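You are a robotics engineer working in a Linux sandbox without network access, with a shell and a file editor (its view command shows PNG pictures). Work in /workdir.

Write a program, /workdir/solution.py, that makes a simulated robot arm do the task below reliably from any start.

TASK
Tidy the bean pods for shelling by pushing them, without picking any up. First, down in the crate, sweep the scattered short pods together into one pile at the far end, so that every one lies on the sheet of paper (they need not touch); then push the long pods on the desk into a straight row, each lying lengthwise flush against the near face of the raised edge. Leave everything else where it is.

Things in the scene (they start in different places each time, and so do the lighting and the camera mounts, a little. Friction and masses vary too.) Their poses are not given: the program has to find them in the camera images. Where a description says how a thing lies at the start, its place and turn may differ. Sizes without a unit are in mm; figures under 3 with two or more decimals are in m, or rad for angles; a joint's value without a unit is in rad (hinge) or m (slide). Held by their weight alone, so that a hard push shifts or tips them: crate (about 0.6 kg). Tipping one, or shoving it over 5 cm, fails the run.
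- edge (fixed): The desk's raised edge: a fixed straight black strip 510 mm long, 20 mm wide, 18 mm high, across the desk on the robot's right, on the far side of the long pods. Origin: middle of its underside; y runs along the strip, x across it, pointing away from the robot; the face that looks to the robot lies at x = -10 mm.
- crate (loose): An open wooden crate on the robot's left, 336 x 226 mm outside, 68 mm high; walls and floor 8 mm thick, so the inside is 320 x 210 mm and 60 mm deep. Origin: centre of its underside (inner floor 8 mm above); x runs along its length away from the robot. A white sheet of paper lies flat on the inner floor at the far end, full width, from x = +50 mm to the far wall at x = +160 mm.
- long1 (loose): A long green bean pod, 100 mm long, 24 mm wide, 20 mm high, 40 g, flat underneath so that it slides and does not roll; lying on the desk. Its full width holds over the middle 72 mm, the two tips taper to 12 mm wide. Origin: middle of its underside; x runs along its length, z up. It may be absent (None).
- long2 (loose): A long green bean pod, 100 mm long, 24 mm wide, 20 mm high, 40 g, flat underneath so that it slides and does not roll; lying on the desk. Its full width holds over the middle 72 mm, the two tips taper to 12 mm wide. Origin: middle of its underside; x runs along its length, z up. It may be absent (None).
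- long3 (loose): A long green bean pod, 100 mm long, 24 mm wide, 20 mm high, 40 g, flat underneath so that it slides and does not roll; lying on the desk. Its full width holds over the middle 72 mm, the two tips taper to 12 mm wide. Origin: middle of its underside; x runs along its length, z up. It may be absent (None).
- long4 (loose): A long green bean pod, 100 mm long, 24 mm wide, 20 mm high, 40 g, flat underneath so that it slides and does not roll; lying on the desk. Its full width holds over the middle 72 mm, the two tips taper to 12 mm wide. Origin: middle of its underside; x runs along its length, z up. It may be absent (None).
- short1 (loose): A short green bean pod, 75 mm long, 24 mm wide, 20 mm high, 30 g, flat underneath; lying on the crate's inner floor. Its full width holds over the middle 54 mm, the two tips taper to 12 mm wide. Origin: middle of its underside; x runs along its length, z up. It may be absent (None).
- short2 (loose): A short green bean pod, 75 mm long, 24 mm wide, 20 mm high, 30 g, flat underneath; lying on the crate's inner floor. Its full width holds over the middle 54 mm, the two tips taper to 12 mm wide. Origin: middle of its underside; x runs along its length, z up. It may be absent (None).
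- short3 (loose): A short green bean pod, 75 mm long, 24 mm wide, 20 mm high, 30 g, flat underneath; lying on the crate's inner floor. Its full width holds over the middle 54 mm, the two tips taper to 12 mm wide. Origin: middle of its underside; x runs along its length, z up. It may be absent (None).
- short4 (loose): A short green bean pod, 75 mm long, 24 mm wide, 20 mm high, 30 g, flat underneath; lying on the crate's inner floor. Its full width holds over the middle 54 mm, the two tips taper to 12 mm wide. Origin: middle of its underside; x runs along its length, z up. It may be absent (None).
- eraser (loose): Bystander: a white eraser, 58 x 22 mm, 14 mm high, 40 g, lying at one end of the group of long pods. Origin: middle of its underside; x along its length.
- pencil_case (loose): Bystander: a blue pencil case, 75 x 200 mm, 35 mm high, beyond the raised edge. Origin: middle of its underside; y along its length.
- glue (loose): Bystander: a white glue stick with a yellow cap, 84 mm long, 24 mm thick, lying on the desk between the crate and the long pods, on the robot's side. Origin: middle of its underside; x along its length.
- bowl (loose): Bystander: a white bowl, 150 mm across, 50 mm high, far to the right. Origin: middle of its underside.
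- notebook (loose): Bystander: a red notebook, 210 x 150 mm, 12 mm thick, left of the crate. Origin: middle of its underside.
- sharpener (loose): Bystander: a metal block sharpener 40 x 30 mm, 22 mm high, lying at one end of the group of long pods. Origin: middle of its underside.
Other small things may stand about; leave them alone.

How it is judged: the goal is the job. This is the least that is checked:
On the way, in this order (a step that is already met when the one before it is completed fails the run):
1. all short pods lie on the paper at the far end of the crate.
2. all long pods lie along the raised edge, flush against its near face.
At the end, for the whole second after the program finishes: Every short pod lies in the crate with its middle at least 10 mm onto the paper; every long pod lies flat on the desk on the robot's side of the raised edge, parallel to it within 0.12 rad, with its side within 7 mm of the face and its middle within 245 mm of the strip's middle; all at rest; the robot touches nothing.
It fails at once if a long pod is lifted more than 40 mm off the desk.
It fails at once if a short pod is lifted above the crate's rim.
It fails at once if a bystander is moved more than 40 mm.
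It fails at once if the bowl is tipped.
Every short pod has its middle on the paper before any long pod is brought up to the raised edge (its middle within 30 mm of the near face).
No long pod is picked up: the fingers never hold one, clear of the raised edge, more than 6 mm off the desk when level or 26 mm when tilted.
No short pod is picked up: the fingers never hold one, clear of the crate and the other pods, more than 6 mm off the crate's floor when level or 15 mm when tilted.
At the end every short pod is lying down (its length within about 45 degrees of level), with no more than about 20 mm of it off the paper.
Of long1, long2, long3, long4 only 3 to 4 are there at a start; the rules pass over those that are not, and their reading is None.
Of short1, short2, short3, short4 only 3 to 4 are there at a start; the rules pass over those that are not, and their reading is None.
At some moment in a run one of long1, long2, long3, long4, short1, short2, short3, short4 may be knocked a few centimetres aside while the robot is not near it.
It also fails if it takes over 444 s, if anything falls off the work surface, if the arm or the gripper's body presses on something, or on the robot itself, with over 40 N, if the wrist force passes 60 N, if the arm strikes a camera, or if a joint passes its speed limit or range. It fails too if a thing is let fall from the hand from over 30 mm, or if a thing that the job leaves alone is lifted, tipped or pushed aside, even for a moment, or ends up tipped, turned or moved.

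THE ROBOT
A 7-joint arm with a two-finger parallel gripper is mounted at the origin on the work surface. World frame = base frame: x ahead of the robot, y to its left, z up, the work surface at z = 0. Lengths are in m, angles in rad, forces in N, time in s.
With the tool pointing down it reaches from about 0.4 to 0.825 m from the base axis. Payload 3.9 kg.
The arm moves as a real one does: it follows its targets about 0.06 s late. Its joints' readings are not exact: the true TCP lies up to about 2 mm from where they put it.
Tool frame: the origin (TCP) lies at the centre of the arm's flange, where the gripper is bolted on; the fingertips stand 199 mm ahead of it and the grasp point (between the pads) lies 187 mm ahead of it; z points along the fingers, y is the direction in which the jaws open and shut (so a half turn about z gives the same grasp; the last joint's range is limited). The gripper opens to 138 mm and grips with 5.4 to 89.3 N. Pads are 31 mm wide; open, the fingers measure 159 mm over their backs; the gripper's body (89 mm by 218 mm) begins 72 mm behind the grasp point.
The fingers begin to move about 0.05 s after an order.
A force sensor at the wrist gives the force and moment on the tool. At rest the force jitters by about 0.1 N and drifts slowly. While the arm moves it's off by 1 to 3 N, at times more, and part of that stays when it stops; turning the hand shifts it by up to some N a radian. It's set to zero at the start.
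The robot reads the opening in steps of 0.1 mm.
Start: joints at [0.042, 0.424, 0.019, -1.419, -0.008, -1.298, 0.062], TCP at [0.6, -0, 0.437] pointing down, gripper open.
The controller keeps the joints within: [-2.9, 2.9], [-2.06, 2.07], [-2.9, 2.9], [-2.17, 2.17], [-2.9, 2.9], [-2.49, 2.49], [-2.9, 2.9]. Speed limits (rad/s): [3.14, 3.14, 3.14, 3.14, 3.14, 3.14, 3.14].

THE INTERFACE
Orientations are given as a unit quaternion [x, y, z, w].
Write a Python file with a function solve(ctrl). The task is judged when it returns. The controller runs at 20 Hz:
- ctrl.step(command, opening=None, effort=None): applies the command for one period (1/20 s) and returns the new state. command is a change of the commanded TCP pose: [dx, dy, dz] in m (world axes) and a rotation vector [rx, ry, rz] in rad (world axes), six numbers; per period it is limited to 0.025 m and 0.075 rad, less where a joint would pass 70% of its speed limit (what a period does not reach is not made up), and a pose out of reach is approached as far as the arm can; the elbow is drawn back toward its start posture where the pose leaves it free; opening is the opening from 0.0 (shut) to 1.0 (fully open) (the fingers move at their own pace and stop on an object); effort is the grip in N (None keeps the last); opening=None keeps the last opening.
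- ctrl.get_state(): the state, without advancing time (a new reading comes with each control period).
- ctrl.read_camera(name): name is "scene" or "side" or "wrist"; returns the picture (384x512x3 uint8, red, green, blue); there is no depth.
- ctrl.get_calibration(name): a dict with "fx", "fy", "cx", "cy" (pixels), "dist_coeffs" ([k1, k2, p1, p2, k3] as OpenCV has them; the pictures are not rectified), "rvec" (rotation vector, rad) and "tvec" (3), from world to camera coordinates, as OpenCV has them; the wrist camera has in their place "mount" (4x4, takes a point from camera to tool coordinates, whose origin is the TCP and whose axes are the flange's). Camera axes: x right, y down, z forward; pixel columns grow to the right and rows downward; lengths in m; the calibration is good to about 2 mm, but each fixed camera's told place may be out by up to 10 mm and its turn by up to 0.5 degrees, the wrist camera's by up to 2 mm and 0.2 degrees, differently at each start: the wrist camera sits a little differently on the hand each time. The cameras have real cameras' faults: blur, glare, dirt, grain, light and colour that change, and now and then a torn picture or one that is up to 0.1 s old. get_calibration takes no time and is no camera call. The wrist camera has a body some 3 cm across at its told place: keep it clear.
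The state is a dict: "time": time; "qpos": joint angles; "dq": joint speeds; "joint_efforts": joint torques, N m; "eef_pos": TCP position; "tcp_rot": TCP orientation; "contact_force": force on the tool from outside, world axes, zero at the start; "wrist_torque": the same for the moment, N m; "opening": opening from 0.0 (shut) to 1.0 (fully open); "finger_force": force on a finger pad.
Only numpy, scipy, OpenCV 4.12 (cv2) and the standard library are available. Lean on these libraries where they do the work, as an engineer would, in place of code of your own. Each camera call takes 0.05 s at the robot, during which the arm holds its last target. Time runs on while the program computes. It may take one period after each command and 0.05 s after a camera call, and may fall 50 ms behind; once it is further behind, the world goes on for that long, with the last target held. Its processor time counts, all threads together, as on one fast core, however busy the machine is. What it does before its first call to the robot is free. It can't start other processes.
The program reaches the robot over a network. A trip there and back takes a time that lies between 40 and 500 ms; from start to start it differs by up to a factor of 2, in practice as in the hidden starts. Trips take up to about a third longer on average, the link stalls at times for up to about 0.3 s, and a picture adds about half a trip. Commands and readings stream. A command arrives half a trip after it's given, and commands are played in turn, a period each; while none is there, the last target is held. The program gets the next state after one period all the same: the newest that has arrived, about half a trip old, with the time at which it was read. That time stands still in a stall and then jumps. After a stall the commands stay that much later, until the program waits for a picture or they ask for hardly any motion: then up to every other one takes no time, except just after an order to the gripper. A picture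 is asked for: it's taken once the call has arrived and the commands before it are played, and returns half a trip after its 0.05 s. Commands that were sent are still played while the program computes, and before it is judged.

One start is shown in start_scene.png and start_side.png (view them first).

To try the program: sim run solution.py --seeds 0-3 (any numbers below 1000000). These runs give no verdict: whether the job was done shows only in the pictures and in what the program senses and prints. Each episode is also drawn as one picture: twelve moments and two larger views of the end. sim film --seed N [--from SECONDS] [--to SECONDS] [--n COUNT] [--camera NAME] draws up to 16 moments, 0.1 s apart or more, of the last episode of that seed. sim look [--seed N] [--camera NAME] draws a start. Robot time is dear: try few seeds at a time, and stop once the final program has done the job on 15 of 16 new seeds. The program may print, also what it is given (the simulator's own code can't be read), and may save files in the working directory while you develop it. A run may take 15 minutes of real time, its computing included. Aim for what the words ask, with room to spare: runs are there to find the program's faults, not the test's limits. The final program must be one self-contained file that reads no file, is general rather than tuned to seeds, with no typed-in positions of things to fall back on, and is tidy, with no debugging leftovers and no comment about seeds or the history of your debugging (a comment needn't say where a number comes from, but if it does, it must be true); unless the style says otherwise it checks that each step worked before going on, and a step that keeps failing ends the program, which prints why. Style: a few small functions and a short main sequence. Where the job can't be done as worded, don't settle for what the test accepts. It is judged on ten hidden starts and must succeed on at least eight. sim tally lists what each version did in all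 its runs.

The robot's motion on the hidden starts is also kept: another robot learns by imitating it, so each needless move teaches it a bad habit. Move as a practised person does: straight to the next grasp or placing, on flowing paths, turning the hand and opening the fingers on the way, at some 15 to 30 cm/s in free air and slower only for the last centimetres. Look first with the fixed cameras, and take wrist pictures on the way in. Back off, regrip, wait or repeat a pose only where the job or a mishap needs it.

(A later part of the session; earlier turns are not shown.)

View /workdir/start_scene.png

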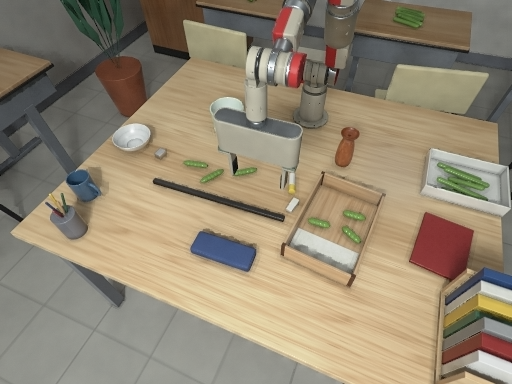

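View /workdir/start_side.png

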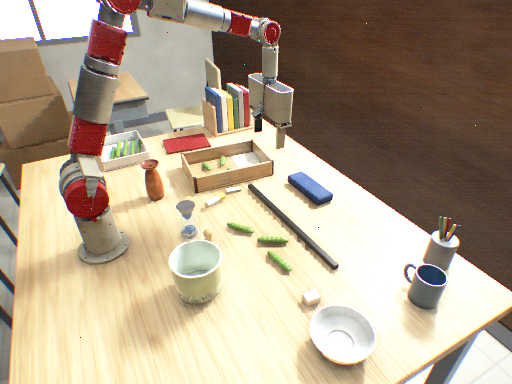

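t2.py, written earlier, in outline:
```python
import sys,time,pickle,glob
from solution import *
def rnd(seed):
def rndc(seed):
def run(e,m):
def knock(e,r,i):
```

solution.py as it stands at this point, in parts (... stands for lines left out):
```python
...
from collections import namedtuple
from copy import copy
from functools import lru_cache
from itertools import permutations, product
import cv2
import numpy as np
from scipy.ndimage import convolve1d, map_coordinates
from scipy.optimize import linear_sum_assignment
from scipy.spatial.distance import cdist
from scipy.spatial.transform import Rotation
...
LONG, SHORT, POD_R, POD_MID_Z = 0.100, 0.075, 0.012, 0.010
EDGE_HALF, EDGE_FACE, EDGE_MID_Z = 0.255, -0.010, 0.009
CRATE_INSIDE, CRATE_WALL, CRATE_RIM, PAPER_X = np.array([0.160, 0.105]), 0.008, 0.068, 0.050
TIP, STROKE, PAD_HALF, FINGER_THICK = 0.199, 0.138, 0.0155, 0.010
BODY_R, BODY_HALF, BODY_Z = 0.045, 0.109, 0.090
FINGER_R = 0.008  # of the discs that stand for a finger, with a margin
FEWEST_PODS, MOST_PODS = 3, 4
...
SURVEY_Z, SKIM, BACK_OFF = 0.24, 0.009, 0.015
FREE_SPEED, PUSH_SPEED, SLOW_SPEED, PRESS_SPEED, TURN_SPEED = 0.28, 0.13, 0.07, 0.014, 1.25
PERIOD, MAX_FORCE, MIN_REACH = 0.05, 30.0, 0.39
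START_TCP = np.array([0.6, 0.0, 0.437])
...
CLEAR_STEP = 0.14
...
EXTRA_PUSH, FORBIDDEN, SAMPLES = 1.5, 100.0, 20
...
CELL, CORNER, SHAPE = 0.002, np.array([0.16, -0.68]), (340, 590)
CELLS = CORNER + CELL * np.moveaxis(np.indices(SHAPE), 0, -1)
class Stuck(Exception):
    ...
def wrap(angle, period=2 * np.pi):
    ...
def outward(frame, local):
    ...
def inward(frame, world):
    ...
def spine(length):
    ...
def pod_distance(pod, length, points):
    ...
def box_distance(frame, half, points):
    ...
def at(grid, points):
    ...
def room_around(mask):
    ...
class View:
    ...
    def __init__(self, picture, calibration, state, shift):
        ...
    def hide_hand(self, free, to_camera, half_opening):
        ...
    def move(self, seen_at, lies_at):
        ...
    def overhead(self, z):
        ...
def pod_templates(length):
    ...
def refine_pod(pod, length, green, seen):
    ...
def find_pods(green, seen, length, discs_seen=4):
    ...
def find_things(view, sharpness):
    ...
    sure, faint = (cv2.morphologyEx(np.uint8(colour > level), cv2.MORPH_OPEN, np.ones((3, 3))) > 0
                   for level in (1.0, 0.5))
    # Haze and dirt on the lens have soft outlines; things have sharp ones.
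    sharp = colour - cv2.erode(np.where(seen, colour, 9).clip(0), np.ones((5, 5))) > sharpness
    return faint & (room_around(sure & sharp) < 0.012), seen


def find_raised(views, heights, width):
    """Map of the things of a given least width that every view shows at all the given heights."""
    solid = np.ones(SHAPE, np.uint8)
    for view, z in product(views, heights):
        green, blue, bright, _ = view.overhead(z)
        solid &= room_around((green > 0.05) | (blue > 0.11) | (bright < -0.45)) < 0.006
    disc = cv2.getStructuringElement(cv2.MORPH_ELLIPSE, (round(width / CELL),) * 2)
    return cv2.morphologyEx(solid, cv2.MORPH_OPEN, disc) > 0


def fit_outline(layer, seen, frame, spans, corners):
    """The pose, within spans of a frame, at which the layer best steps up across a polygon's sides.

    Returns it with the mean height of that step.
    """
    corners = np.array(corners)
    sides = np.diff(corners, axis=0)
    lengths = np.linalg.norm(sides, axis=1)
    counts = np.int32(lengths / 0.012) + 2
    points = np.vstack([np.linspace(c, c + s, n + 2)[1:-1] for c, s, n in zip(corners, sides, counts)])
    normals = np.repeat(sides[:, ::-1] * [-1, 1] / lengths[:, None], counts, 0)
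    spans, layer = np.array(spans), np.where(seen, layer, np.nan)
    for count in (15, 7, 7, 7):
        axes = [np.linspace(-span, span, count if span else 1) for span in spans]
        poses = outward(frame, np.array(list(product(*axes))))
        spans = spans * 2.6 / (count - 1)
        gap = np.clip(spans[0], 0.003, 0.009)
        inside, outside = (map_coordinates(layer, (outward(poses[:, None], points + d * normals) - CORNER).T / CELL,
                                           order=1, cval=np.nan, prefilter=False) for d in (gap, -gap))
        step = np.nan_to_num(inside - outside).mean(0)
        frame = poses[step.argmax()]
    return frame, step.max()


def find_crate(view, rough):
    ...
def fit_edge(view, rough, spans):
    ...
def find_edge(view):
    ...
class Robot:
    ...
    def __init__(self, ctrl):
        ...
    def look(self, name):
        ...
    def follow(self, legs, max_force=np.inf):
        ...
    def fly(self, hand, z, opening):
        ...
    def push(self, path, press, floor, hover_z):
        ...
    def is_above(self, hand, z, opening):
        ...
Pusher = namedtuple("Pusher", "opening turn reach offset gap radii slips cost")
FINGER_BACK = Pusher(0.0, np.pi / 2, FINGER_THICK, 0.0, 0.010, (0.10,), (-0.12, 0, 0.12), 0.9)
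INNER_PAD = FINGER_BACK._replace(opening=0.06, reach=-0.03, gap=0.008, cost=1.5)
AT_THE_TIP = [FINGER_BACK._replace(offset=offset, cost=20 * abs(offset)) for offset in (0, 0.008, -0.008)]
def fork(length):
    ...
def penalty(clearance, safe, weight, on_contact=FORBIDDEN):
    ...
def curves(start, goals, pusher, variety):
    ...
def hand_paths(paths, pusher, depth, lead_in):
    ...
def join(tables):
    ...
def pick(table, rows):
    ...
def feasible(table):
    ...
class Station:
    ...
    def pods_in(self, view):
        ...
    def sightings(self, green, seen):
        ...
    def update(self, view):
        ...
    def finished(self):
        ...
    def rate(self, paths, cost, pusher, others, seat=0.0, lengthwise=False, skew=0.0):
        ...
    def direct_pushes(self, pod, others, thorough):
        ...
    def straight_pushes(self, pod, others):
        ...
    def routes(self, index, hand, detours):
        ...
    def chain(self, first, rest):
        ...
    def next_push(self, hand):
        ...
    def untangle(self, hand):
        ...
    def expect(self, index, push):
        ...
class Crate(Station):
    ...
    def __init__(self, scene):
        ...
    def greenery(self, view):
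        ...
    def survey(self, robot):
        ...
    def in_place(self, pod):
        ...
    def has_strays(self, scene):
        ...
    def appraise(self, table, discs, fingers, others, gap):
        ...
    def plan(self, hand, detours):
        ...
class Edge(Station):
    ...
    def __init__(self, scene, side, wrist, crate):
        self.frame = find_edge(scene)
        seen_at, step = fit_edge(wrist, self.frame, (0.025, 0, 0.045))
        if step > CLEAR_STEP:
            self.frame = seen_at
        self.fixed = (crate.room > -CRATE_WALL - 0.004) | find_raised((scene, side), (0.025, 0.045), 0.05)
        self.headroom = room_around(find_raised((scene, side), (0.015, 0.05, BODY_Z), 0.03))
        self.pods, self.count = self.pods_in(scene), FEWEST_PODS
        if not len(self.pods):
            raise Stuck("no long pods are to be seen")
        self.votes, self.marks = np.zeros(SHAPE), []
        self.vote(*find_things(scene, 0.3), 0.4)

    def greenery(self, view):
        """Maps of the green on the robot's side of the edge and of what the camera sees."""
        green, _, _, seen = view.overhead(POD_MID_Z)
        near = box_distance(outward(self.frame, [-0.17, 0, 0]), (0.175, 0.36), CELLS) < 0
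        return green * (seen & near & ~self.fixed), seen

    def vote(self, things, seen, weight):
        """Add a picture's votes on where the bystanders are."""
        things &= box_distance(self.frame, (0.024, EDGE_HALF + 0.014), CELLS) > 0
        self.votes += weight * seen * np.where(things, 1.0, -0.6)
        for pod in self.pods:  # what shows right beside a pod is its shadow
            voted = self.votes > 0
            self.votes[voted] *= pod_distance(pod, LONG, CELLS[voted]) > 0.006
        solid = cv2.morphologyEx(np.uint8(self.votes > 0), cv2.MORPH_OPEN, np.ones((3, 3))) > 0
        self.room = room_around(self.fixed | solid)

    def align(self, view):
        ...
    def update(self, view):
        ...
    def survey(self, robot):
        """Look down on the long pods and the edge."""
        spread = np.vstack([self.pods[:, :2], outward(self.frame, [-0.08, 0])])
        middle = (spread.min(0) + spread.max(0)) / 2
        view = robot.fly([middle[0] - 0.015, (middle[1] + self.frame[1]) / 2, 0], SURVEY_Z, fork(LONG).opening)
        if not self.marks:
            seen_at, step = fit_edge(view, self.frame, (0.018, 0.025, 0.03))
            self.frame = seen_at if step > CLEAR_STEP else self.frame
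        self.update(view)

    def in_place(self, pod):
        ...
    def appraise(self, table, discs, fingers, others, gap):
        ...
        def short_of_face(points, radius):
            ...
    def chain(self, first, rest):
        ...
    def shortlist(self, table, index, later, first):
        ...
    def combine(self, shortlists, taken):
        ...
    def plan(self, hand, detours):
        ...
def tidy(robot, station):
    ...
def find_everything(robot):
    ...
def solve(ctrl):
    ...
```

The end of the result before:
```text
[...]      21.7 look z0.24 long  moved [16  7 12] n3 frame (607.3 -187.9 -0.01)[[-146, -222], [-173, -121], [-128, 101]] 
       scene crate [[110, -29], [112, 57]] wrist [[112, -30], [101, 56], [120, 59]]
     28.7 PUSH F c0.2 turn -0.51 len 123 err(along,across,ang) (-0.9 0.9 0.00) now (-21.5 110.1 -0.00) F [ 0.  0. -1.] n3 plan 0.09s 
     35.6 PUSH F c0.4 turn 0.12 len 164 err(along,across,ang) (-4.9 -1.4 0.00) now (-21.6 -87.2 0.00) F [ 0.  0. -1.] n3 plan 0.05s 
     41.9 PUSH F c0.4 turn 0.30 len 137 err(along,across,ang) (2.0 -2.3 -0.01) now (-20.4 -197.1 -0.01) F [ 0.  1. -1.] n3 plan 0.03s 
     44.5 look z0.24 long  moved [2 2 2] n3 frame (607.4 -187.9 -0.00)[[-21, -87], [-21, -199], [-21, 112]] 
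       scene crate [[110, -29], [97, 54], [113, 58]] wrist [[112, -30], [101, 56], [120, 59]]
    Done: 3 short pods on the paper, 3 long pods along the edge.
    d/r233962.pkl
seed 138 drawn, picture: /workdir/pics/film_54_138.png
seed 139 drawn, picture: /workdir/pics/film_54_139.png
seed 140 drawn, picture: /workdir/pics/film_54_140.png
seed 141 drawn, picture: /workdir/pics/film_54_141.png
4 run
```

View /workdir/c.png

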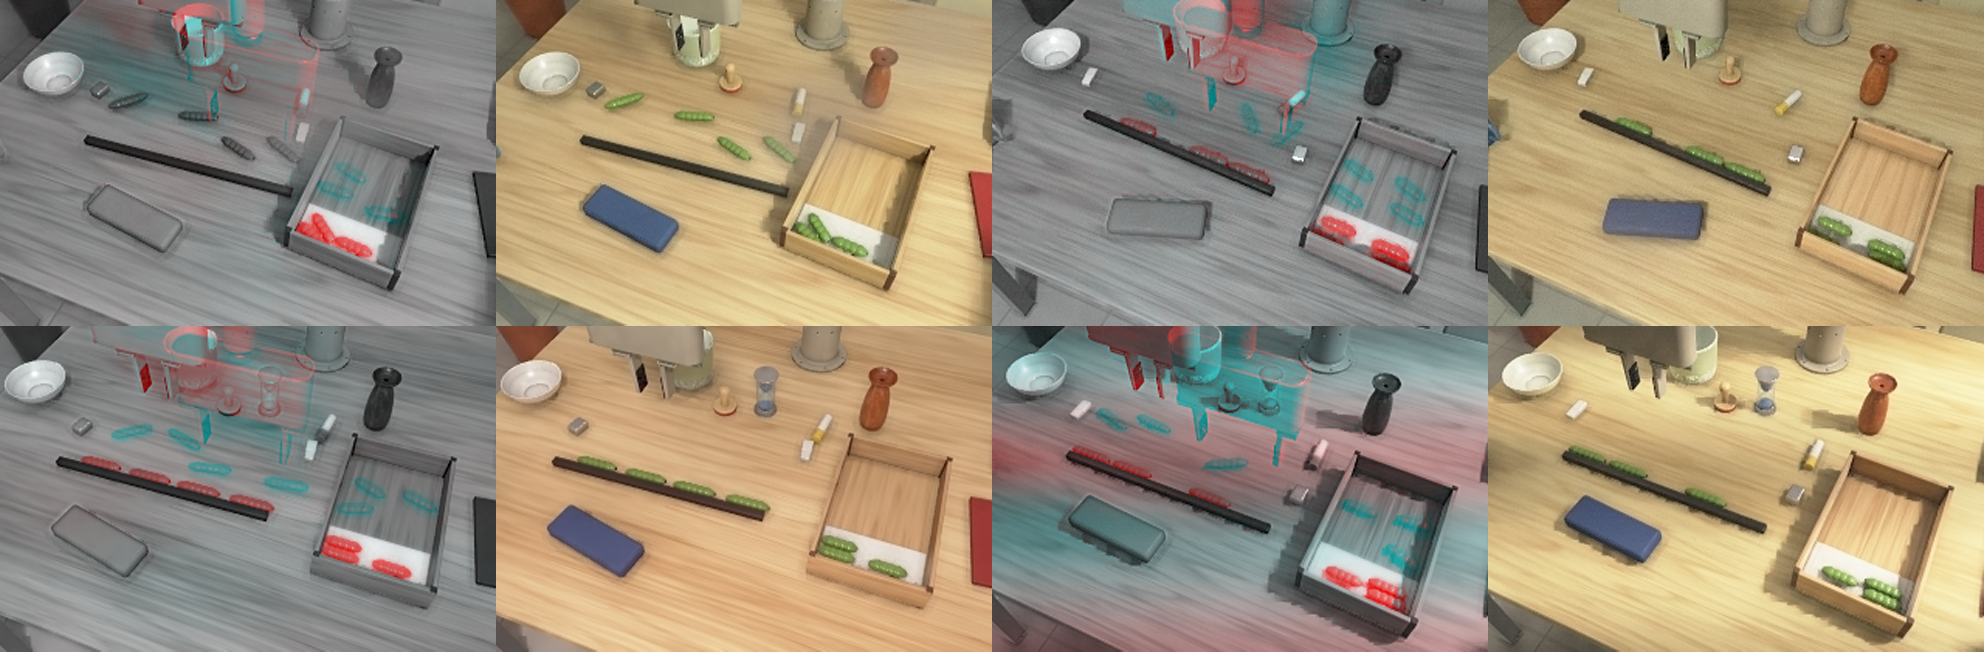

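```bash
cd /workdir && cat > t11.py <<'E'
import pickle,sys,time
from solution import *
import t2
def load(f):
    D=pickle.load(open(f,'rb'))
    V=[View(im,D['cal'][n],s,np.zeros(2)) for n,im,s in D['pics']]
    c=Crate(V[0]);rough=c.pods[:,:2].copy()
    class R:
        def fly(s,*a):return V[3]
    c.survey(R())
    sh=np.median([p[:2]-q for p,q in product(c.pods,rough) if 0<np.linalg.norm(p[:2]-q)<.03],0)
    n,im,s=D['pics'][4]
    e=Edge(View(im,D['cal'][n],s,sh),V[1],V[2],c)
    k=[ev[1]-1 for ev in D['ev'] if ev[0]=='upd' and ev[2][0]=='l'][0]
    R.fly=lambda s,*a:V[k]
    e.survey(R());return e,D['pics'][k][1]
if __name__=='__main__':
    e,im=load('d/r207023.pkl');print(e.frame,inward(e.frame,e.pods).round(3))
    for i in range(len(e.pods)):
        t=e.routes(i,np.array([.46,-.2,0]),True);o=np.argsort(t['cost'])[:3]
        print(i,len(t['cost']),t['cost'][o].round(1),t['slot'][o].round(3),t['clash'][o].round(1).tolist(), (t['slot'].min(),t['slot'].max()) if len(o) else '')
        t=e.straight_pushes(e.pods[i],np.delete(e.pods,i,0));print('  shifts',(t['cost']+t['clash'].sum(1)).round(1),inward(e.frame,t['end'])[:,:2].round(3).tolist())
    log,T,img=t2.run(e,e.room<.0005);print(log,T)
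    cv2.imwrite('a.png',np.hstack([cv2.resize(im[...,::-1],(960,720)),cv2.resize(img[:,:400],None,fx=3,fy=3,interpolation=0)]))
E
python3 t11.py
```

View /workdir/a.png

```text
[ 0.58473215 -0.17225957  0.03963892] [[-0.111  0.206  1.05 ]
 [-0.083  0.104  1.194]
 [-0.147 -0.214 -0.827]
 [-0.151 -0.024 -1.363]]
0 0 [] [] [] 
  shifts [1.6 1.7 1.9 4.9 9.9] [[-0.104, 0.219], [-0.097, 0.232], [-0.089, 0.245], [-0.082, 0.258], [-0.129, 0.216]]
1 737 [0.1 0.1 0.1] [0.098 0.092 0.087] [[0.7, 0.0, 0.0], [0.7, 0.0, 0.0], [0.7, 0.0, 0.0]] (np.float64(-0.24274507707164175), np.float64(0.23159178828224114))
  shifts [ 1.6  1.6  1.7  1.8  1.9  2.   1.6  2.5 14.2  1.6  1.6  1.7  1.8  2.3
 10.5  2.3  2.4] [[-0.077, 0.118], [-0.071, 0.131], [-0.066, 0.145], [-0.06, 0.159], [-0.053, 0.178], [-0.046, 0.197], [-0.101, 0.111], [-0.124, 0.12], [-0.148, 0.129], [-0.088, 0.09], [-0.094, 0.076], [-0.099, 0.062], [-0.105, 0.048], [-0.112, 0.029], [-0.119, 0.011], [-0.064, 0.096], [-0.041, 0.087]]
2 1034 [0.5 0.5 0.5] [-0.21  -0.21  -0.201] [[0.0, 0.0, 0.0], [0.0, 0.0, 0.0], [0.0, 0.0, 0.0]] (np.float64(-0.3536064932673985), np.float64(0.1231871404628545))
  shifts [1.6 1.6 1.7 1.8 1.9 2.  2.5 2.6 2.8 1.6 1.6 1.7 1.8 1.9 2.  1.6] [[-0.137, -0.225], [-0.127, -0.236], [-0.117, -0.247], [-0.107, -0.258], [-0.093, -0.273], [-0.08, -0.287], [-0.133, -0.2], [-0.114, -0.183], [-0.096, -0.166], [-0.157, -0.203], [-0.168, -0.192], [-0.178, -0.181], [-0.188, -0.17], [-0.201, -0.155], [-0.215, -0.14], [-0.162, -0.227]]
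3 1373 [0.2 0.2 0.2] [-0.022 -0.022 -0.011] [[0.0, 0.0, 0.0], [0.0, 0.0, 0.0], [0.0, 0.0, 0.0]] (np.float64(-0.27826782465862343), np.float64(0.23547320830728746))
  shifts [1.6 1.6 1.7 1.8 1.9 2.  1.6 1.7 1.8 1.6 1.6 1.7 1.8 1.9 2.  1.6 1.7 1.8] [[-0.148, -0.038], [-0.144, -0.053], [-0.141, -0.068], [-0.138, -0.082], [-0.134, -0.102], [-0.13, -0.122], [-0.131, -0.02], [-0.107, -0.015], [-0.082, -0.009], [-0.154, -0.009], [-0.157, 0.006], [-0.16, 0.02], [-0.163, 0.035], [-0.167, 0.054], [-0.171, 0.074], [-0.17, -0.028], [-0.195, -0.033], [-0.219, -0.038]]
['STUCK'] 0
```

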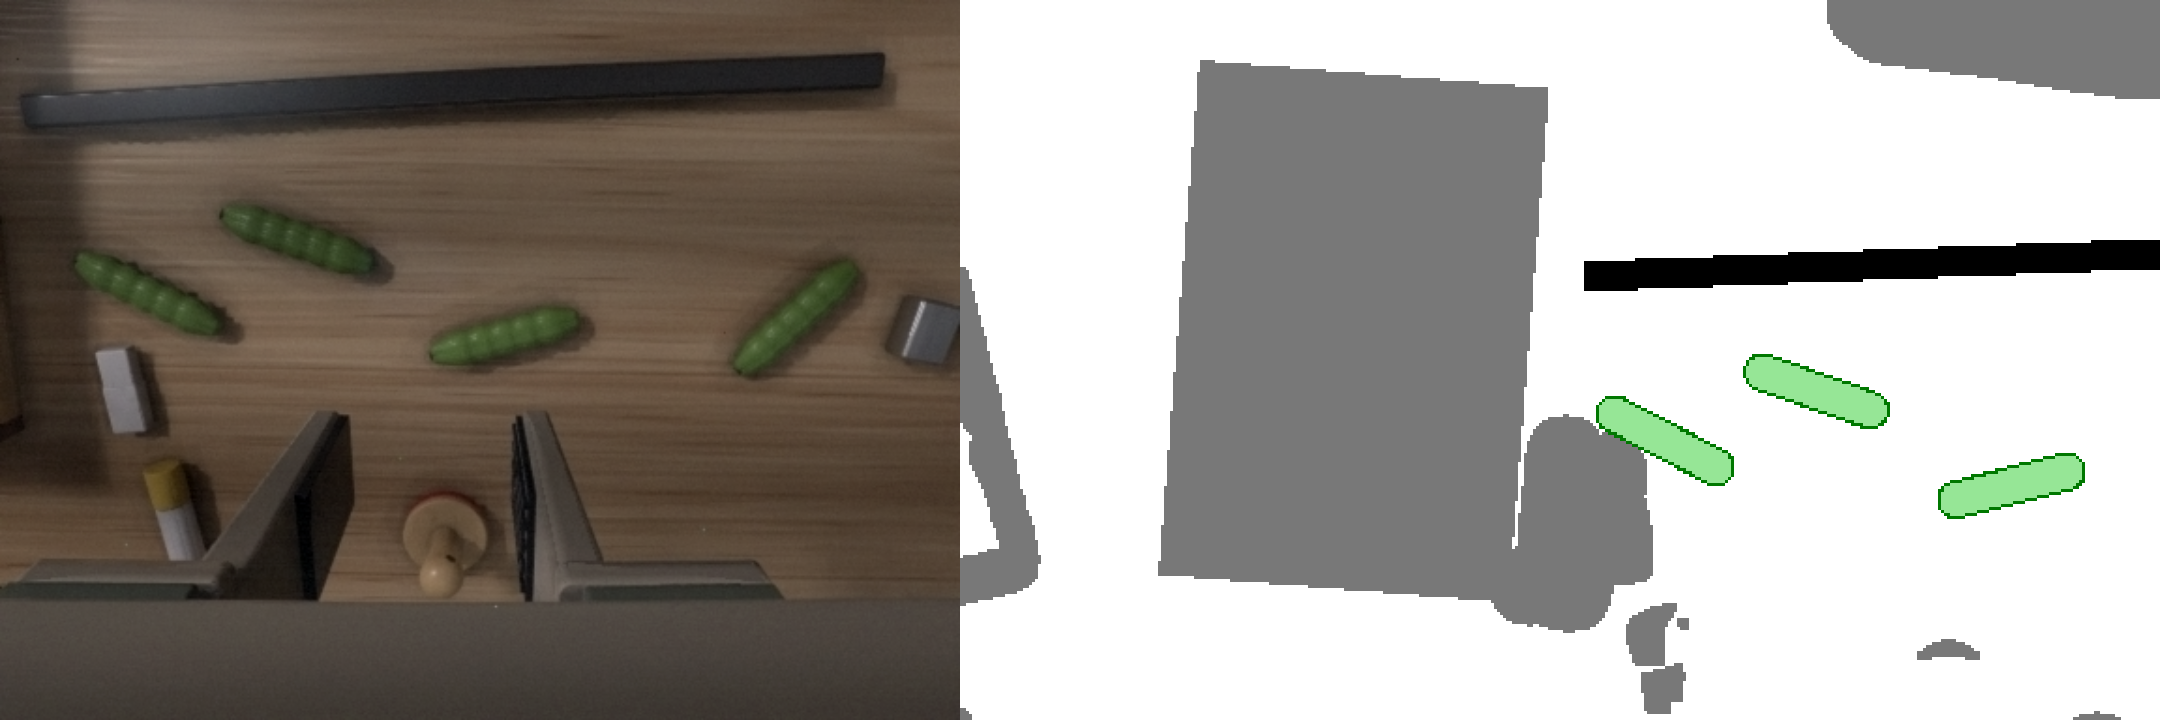

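```bash
cd /workdir && cp solution.py v4.py && python3 - <<'E'
s=open('solution.py').read()
def rep(a,b):
    global s
    assert s.count(a)==1,a
    s=s.replace(a,b)
a=s.index("def find_raised(");b=s.index("def fit_outline")
s=s[:a]+'''def stands_out(view, z):
    """Maps, for height z, of what is not plainly wood and of what is seen."""
    green, blue, bright, seen = view.overhead(z)
    return (green > 0.05) | (blue > 0.11) | (bright < -0.45), seen


def wide_parts(mask, width):
    disc = cv2.getStructuringElement(cv2.MORPH_ELLIPSE, (round(width / CELL),) * 2)
    return cv2.morphologyEx(np.uint8(mask), cv2.MORPH_OPEN, disc) > 0


def find_raised(views, heights, width):
    """Map of the things of a given least width that every view shows at all the given heights."""
    shown = [room_around(stands_out(view, z)[0]) < 0.006 for view, z in product(views, heights)]
    return wide_parts(np.all(shown, 0), width)


'''+s[b:]
rep('''        self.fixed = (crate.room > -CRATE_WALL - 0.004) | find_raised((scene, side), (0.025, 0.045), 0.05)
''','''        self.crate = crate.room > -CRATE_WALL - 0.004
        self.bulky = find_raised((scene, side), (0.025, 0.045), 0.05)
''')
rep("(seen & near & ~self.fixed)","(seen & near & ~self.crate & ~self.bulky)")
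rep("room_around(self.fixed | solid)","room_around(self.crate | self.bulky | solid)")
rep('''            self.frame = seen_at if step > CLEAR_STEP else self.frame
''','''            self.frame = seen_at if step > CLEAR_STEP else self.frame
        odd, seen = stands_out(view, 0.045)  # haze and shadows can look bulky to the fixed cameras
        self.bulky = wide_parts(self.bulky & (room_around(odd | ~seen) < 0.012), 0.05)
''')
open('solution.py','w').write(s)
E
python3 t11.py | tail -1; cp a.png b.png
cat > t12.py <<'E'
import glob,pickle,numpy as np,cv2,t11,v4,solution as S
I=[]
for f in sorted(glob.glob('d/r*.pkl')):
    R=[]
    try:
        for M in (v4,S):
            t11.View,t11.Crate,t11.Edge=M.View,M.Crate,M.Edge
            e,im=t11.load(f);R.append(e.room<.0005)
    except Exception as x:print(f,'skip');continue
    a,b=R
    if (a^b).sum()>30:
        img=np.full(a.shape+(3,),255,'u1');img[a&b]=120;img[a&~b]=(0,0,255);img[b&~a]=(255,0,0);I.append(np.hstack([cv2.putText(img[20:280,:450][::-1,::-1].copy(),f,(5,20),0,.5,(0,150,0)),cv2.resize(im[...,::-1],(347,260))]))
print(len(I));I+=[0*I[0]]*(-len(I)%3);cv2.imwrite('a.png',np.vstack([np.hstack(I[i:i+3]) for i in range(0,len(I),3)]))
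E
python3 t12.py
```

View /workdir/a.png

View /workdir/b.png

```text
['STUCK'] 0
d/r184915.pkl skip
d/r187094.pkl skip
d/r213202.pkl skip
d/r229859.pkl skip
d/r230520.pkl skip
0
Traceback (most recent call last):
  File "/workdir/t12.py", line 13, in <module>
    print(len(I));I+=[0*I[0]]*(-len(I)%3);cv2.imwrite('a.png',np.vstack([np.hstack(I[i:i+3]) for i in range(0,len(I),3)]))
                        ~^^^
IndexError: list index out of range
```

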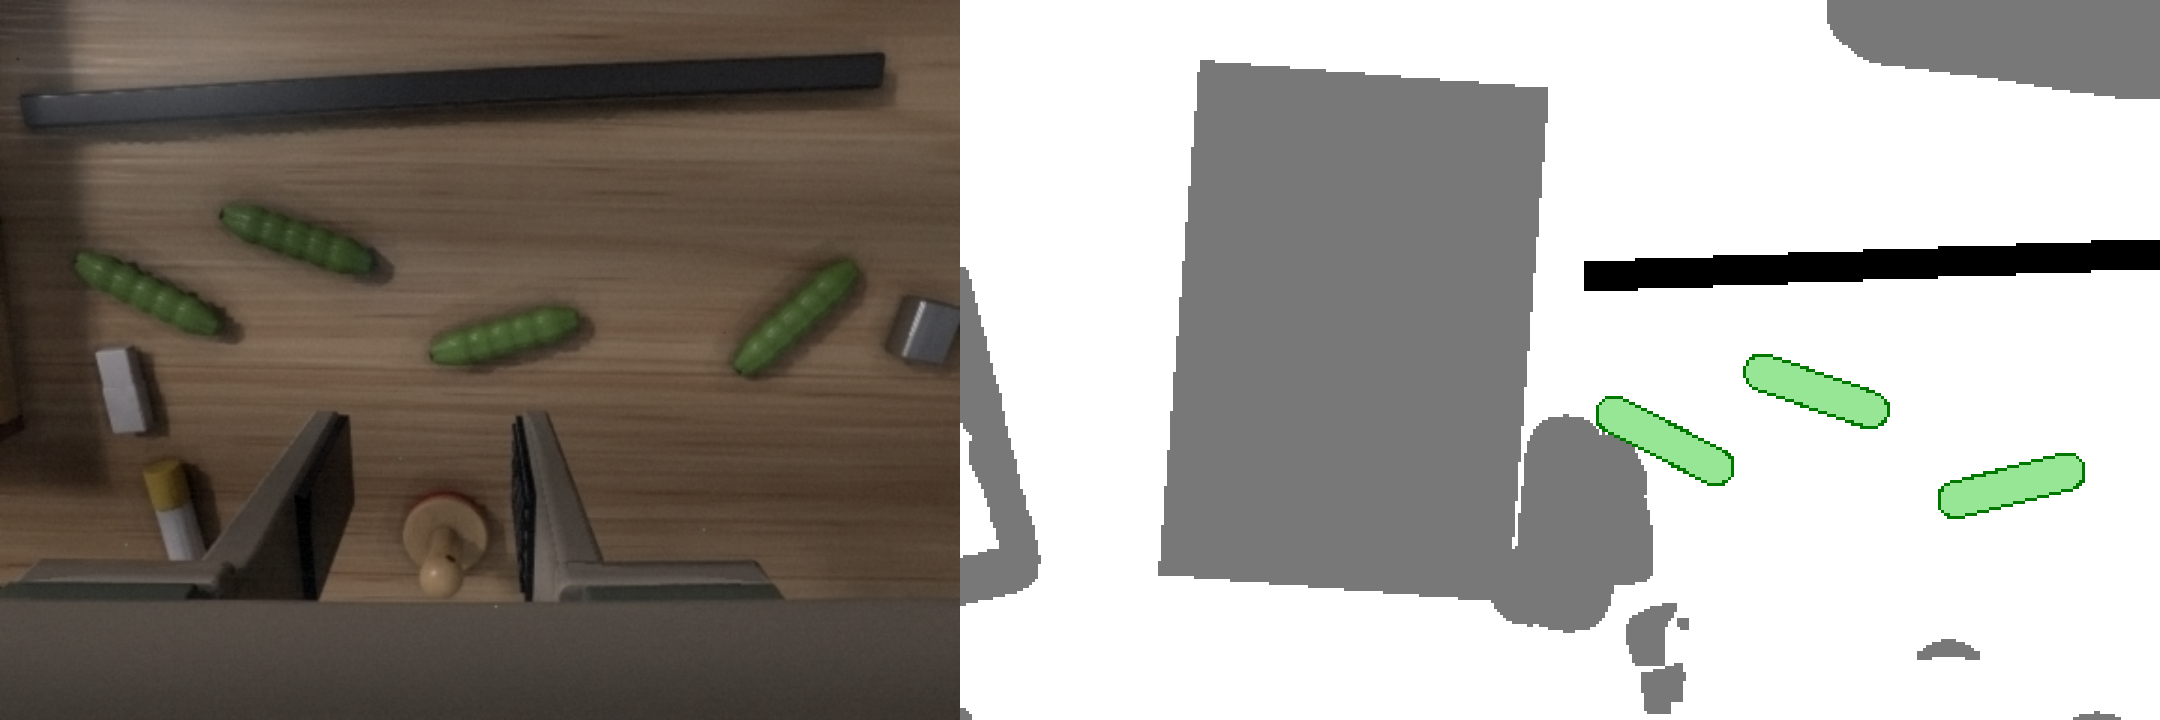

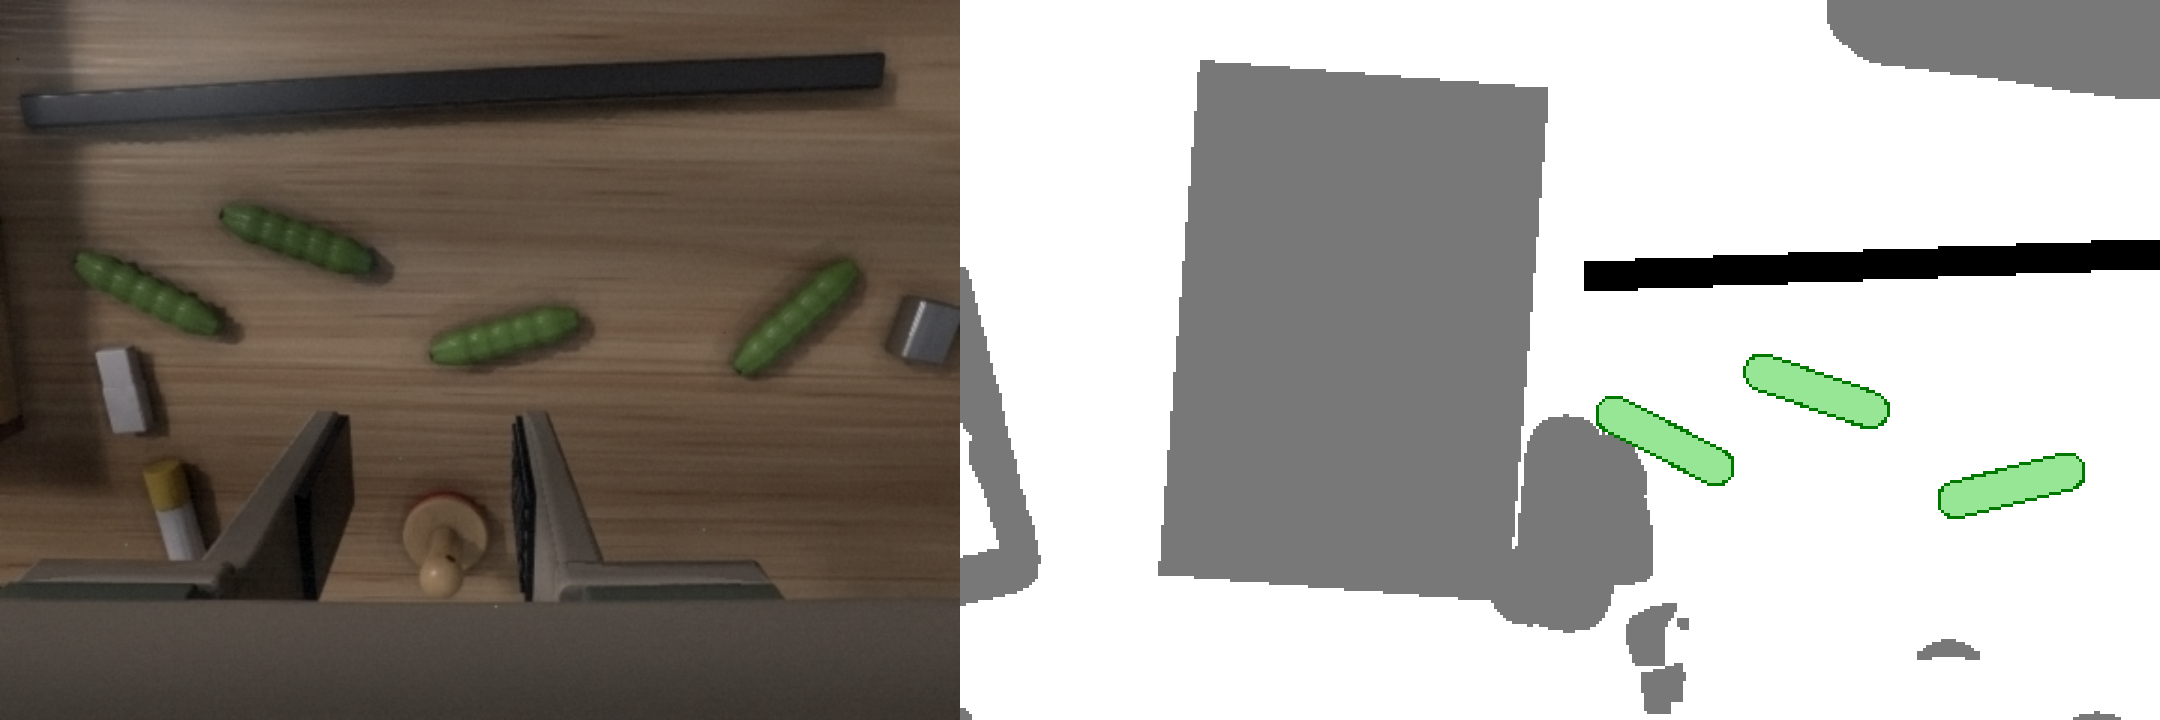

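```bash
cd /workdir && python3 - <<'E'
s=open('solution.py').read()
def rep(a,b):
    global s
    assert s.count(a)==1,a
    s=s.replace(a,b)
rep("def stands_out(view, z):","def stands_out(view, z, dark=-0.45):")
rep("(bright < -0.45), seen","(bright < dark), seen")
rep("stands_out(view, 0.045)  # haze","stands_out(view, 0.045, -1.3)  # haze")
rep("(room_around(odd | ~seen) < 0.012)","(room_around(odd | ~seen) < 0.008)")
open('solution.py','w').write(s)
E
python3 t11.py | tail -1; cp a.png b.png; python3 t12.py | tail -1
```

View /workdir/a.png

View /workdir/b.png

```text
['F2.3', 'Bs4.2', 'F2.0', 'F2.0', 'F2.1'] 0.6662309169769287
4
```

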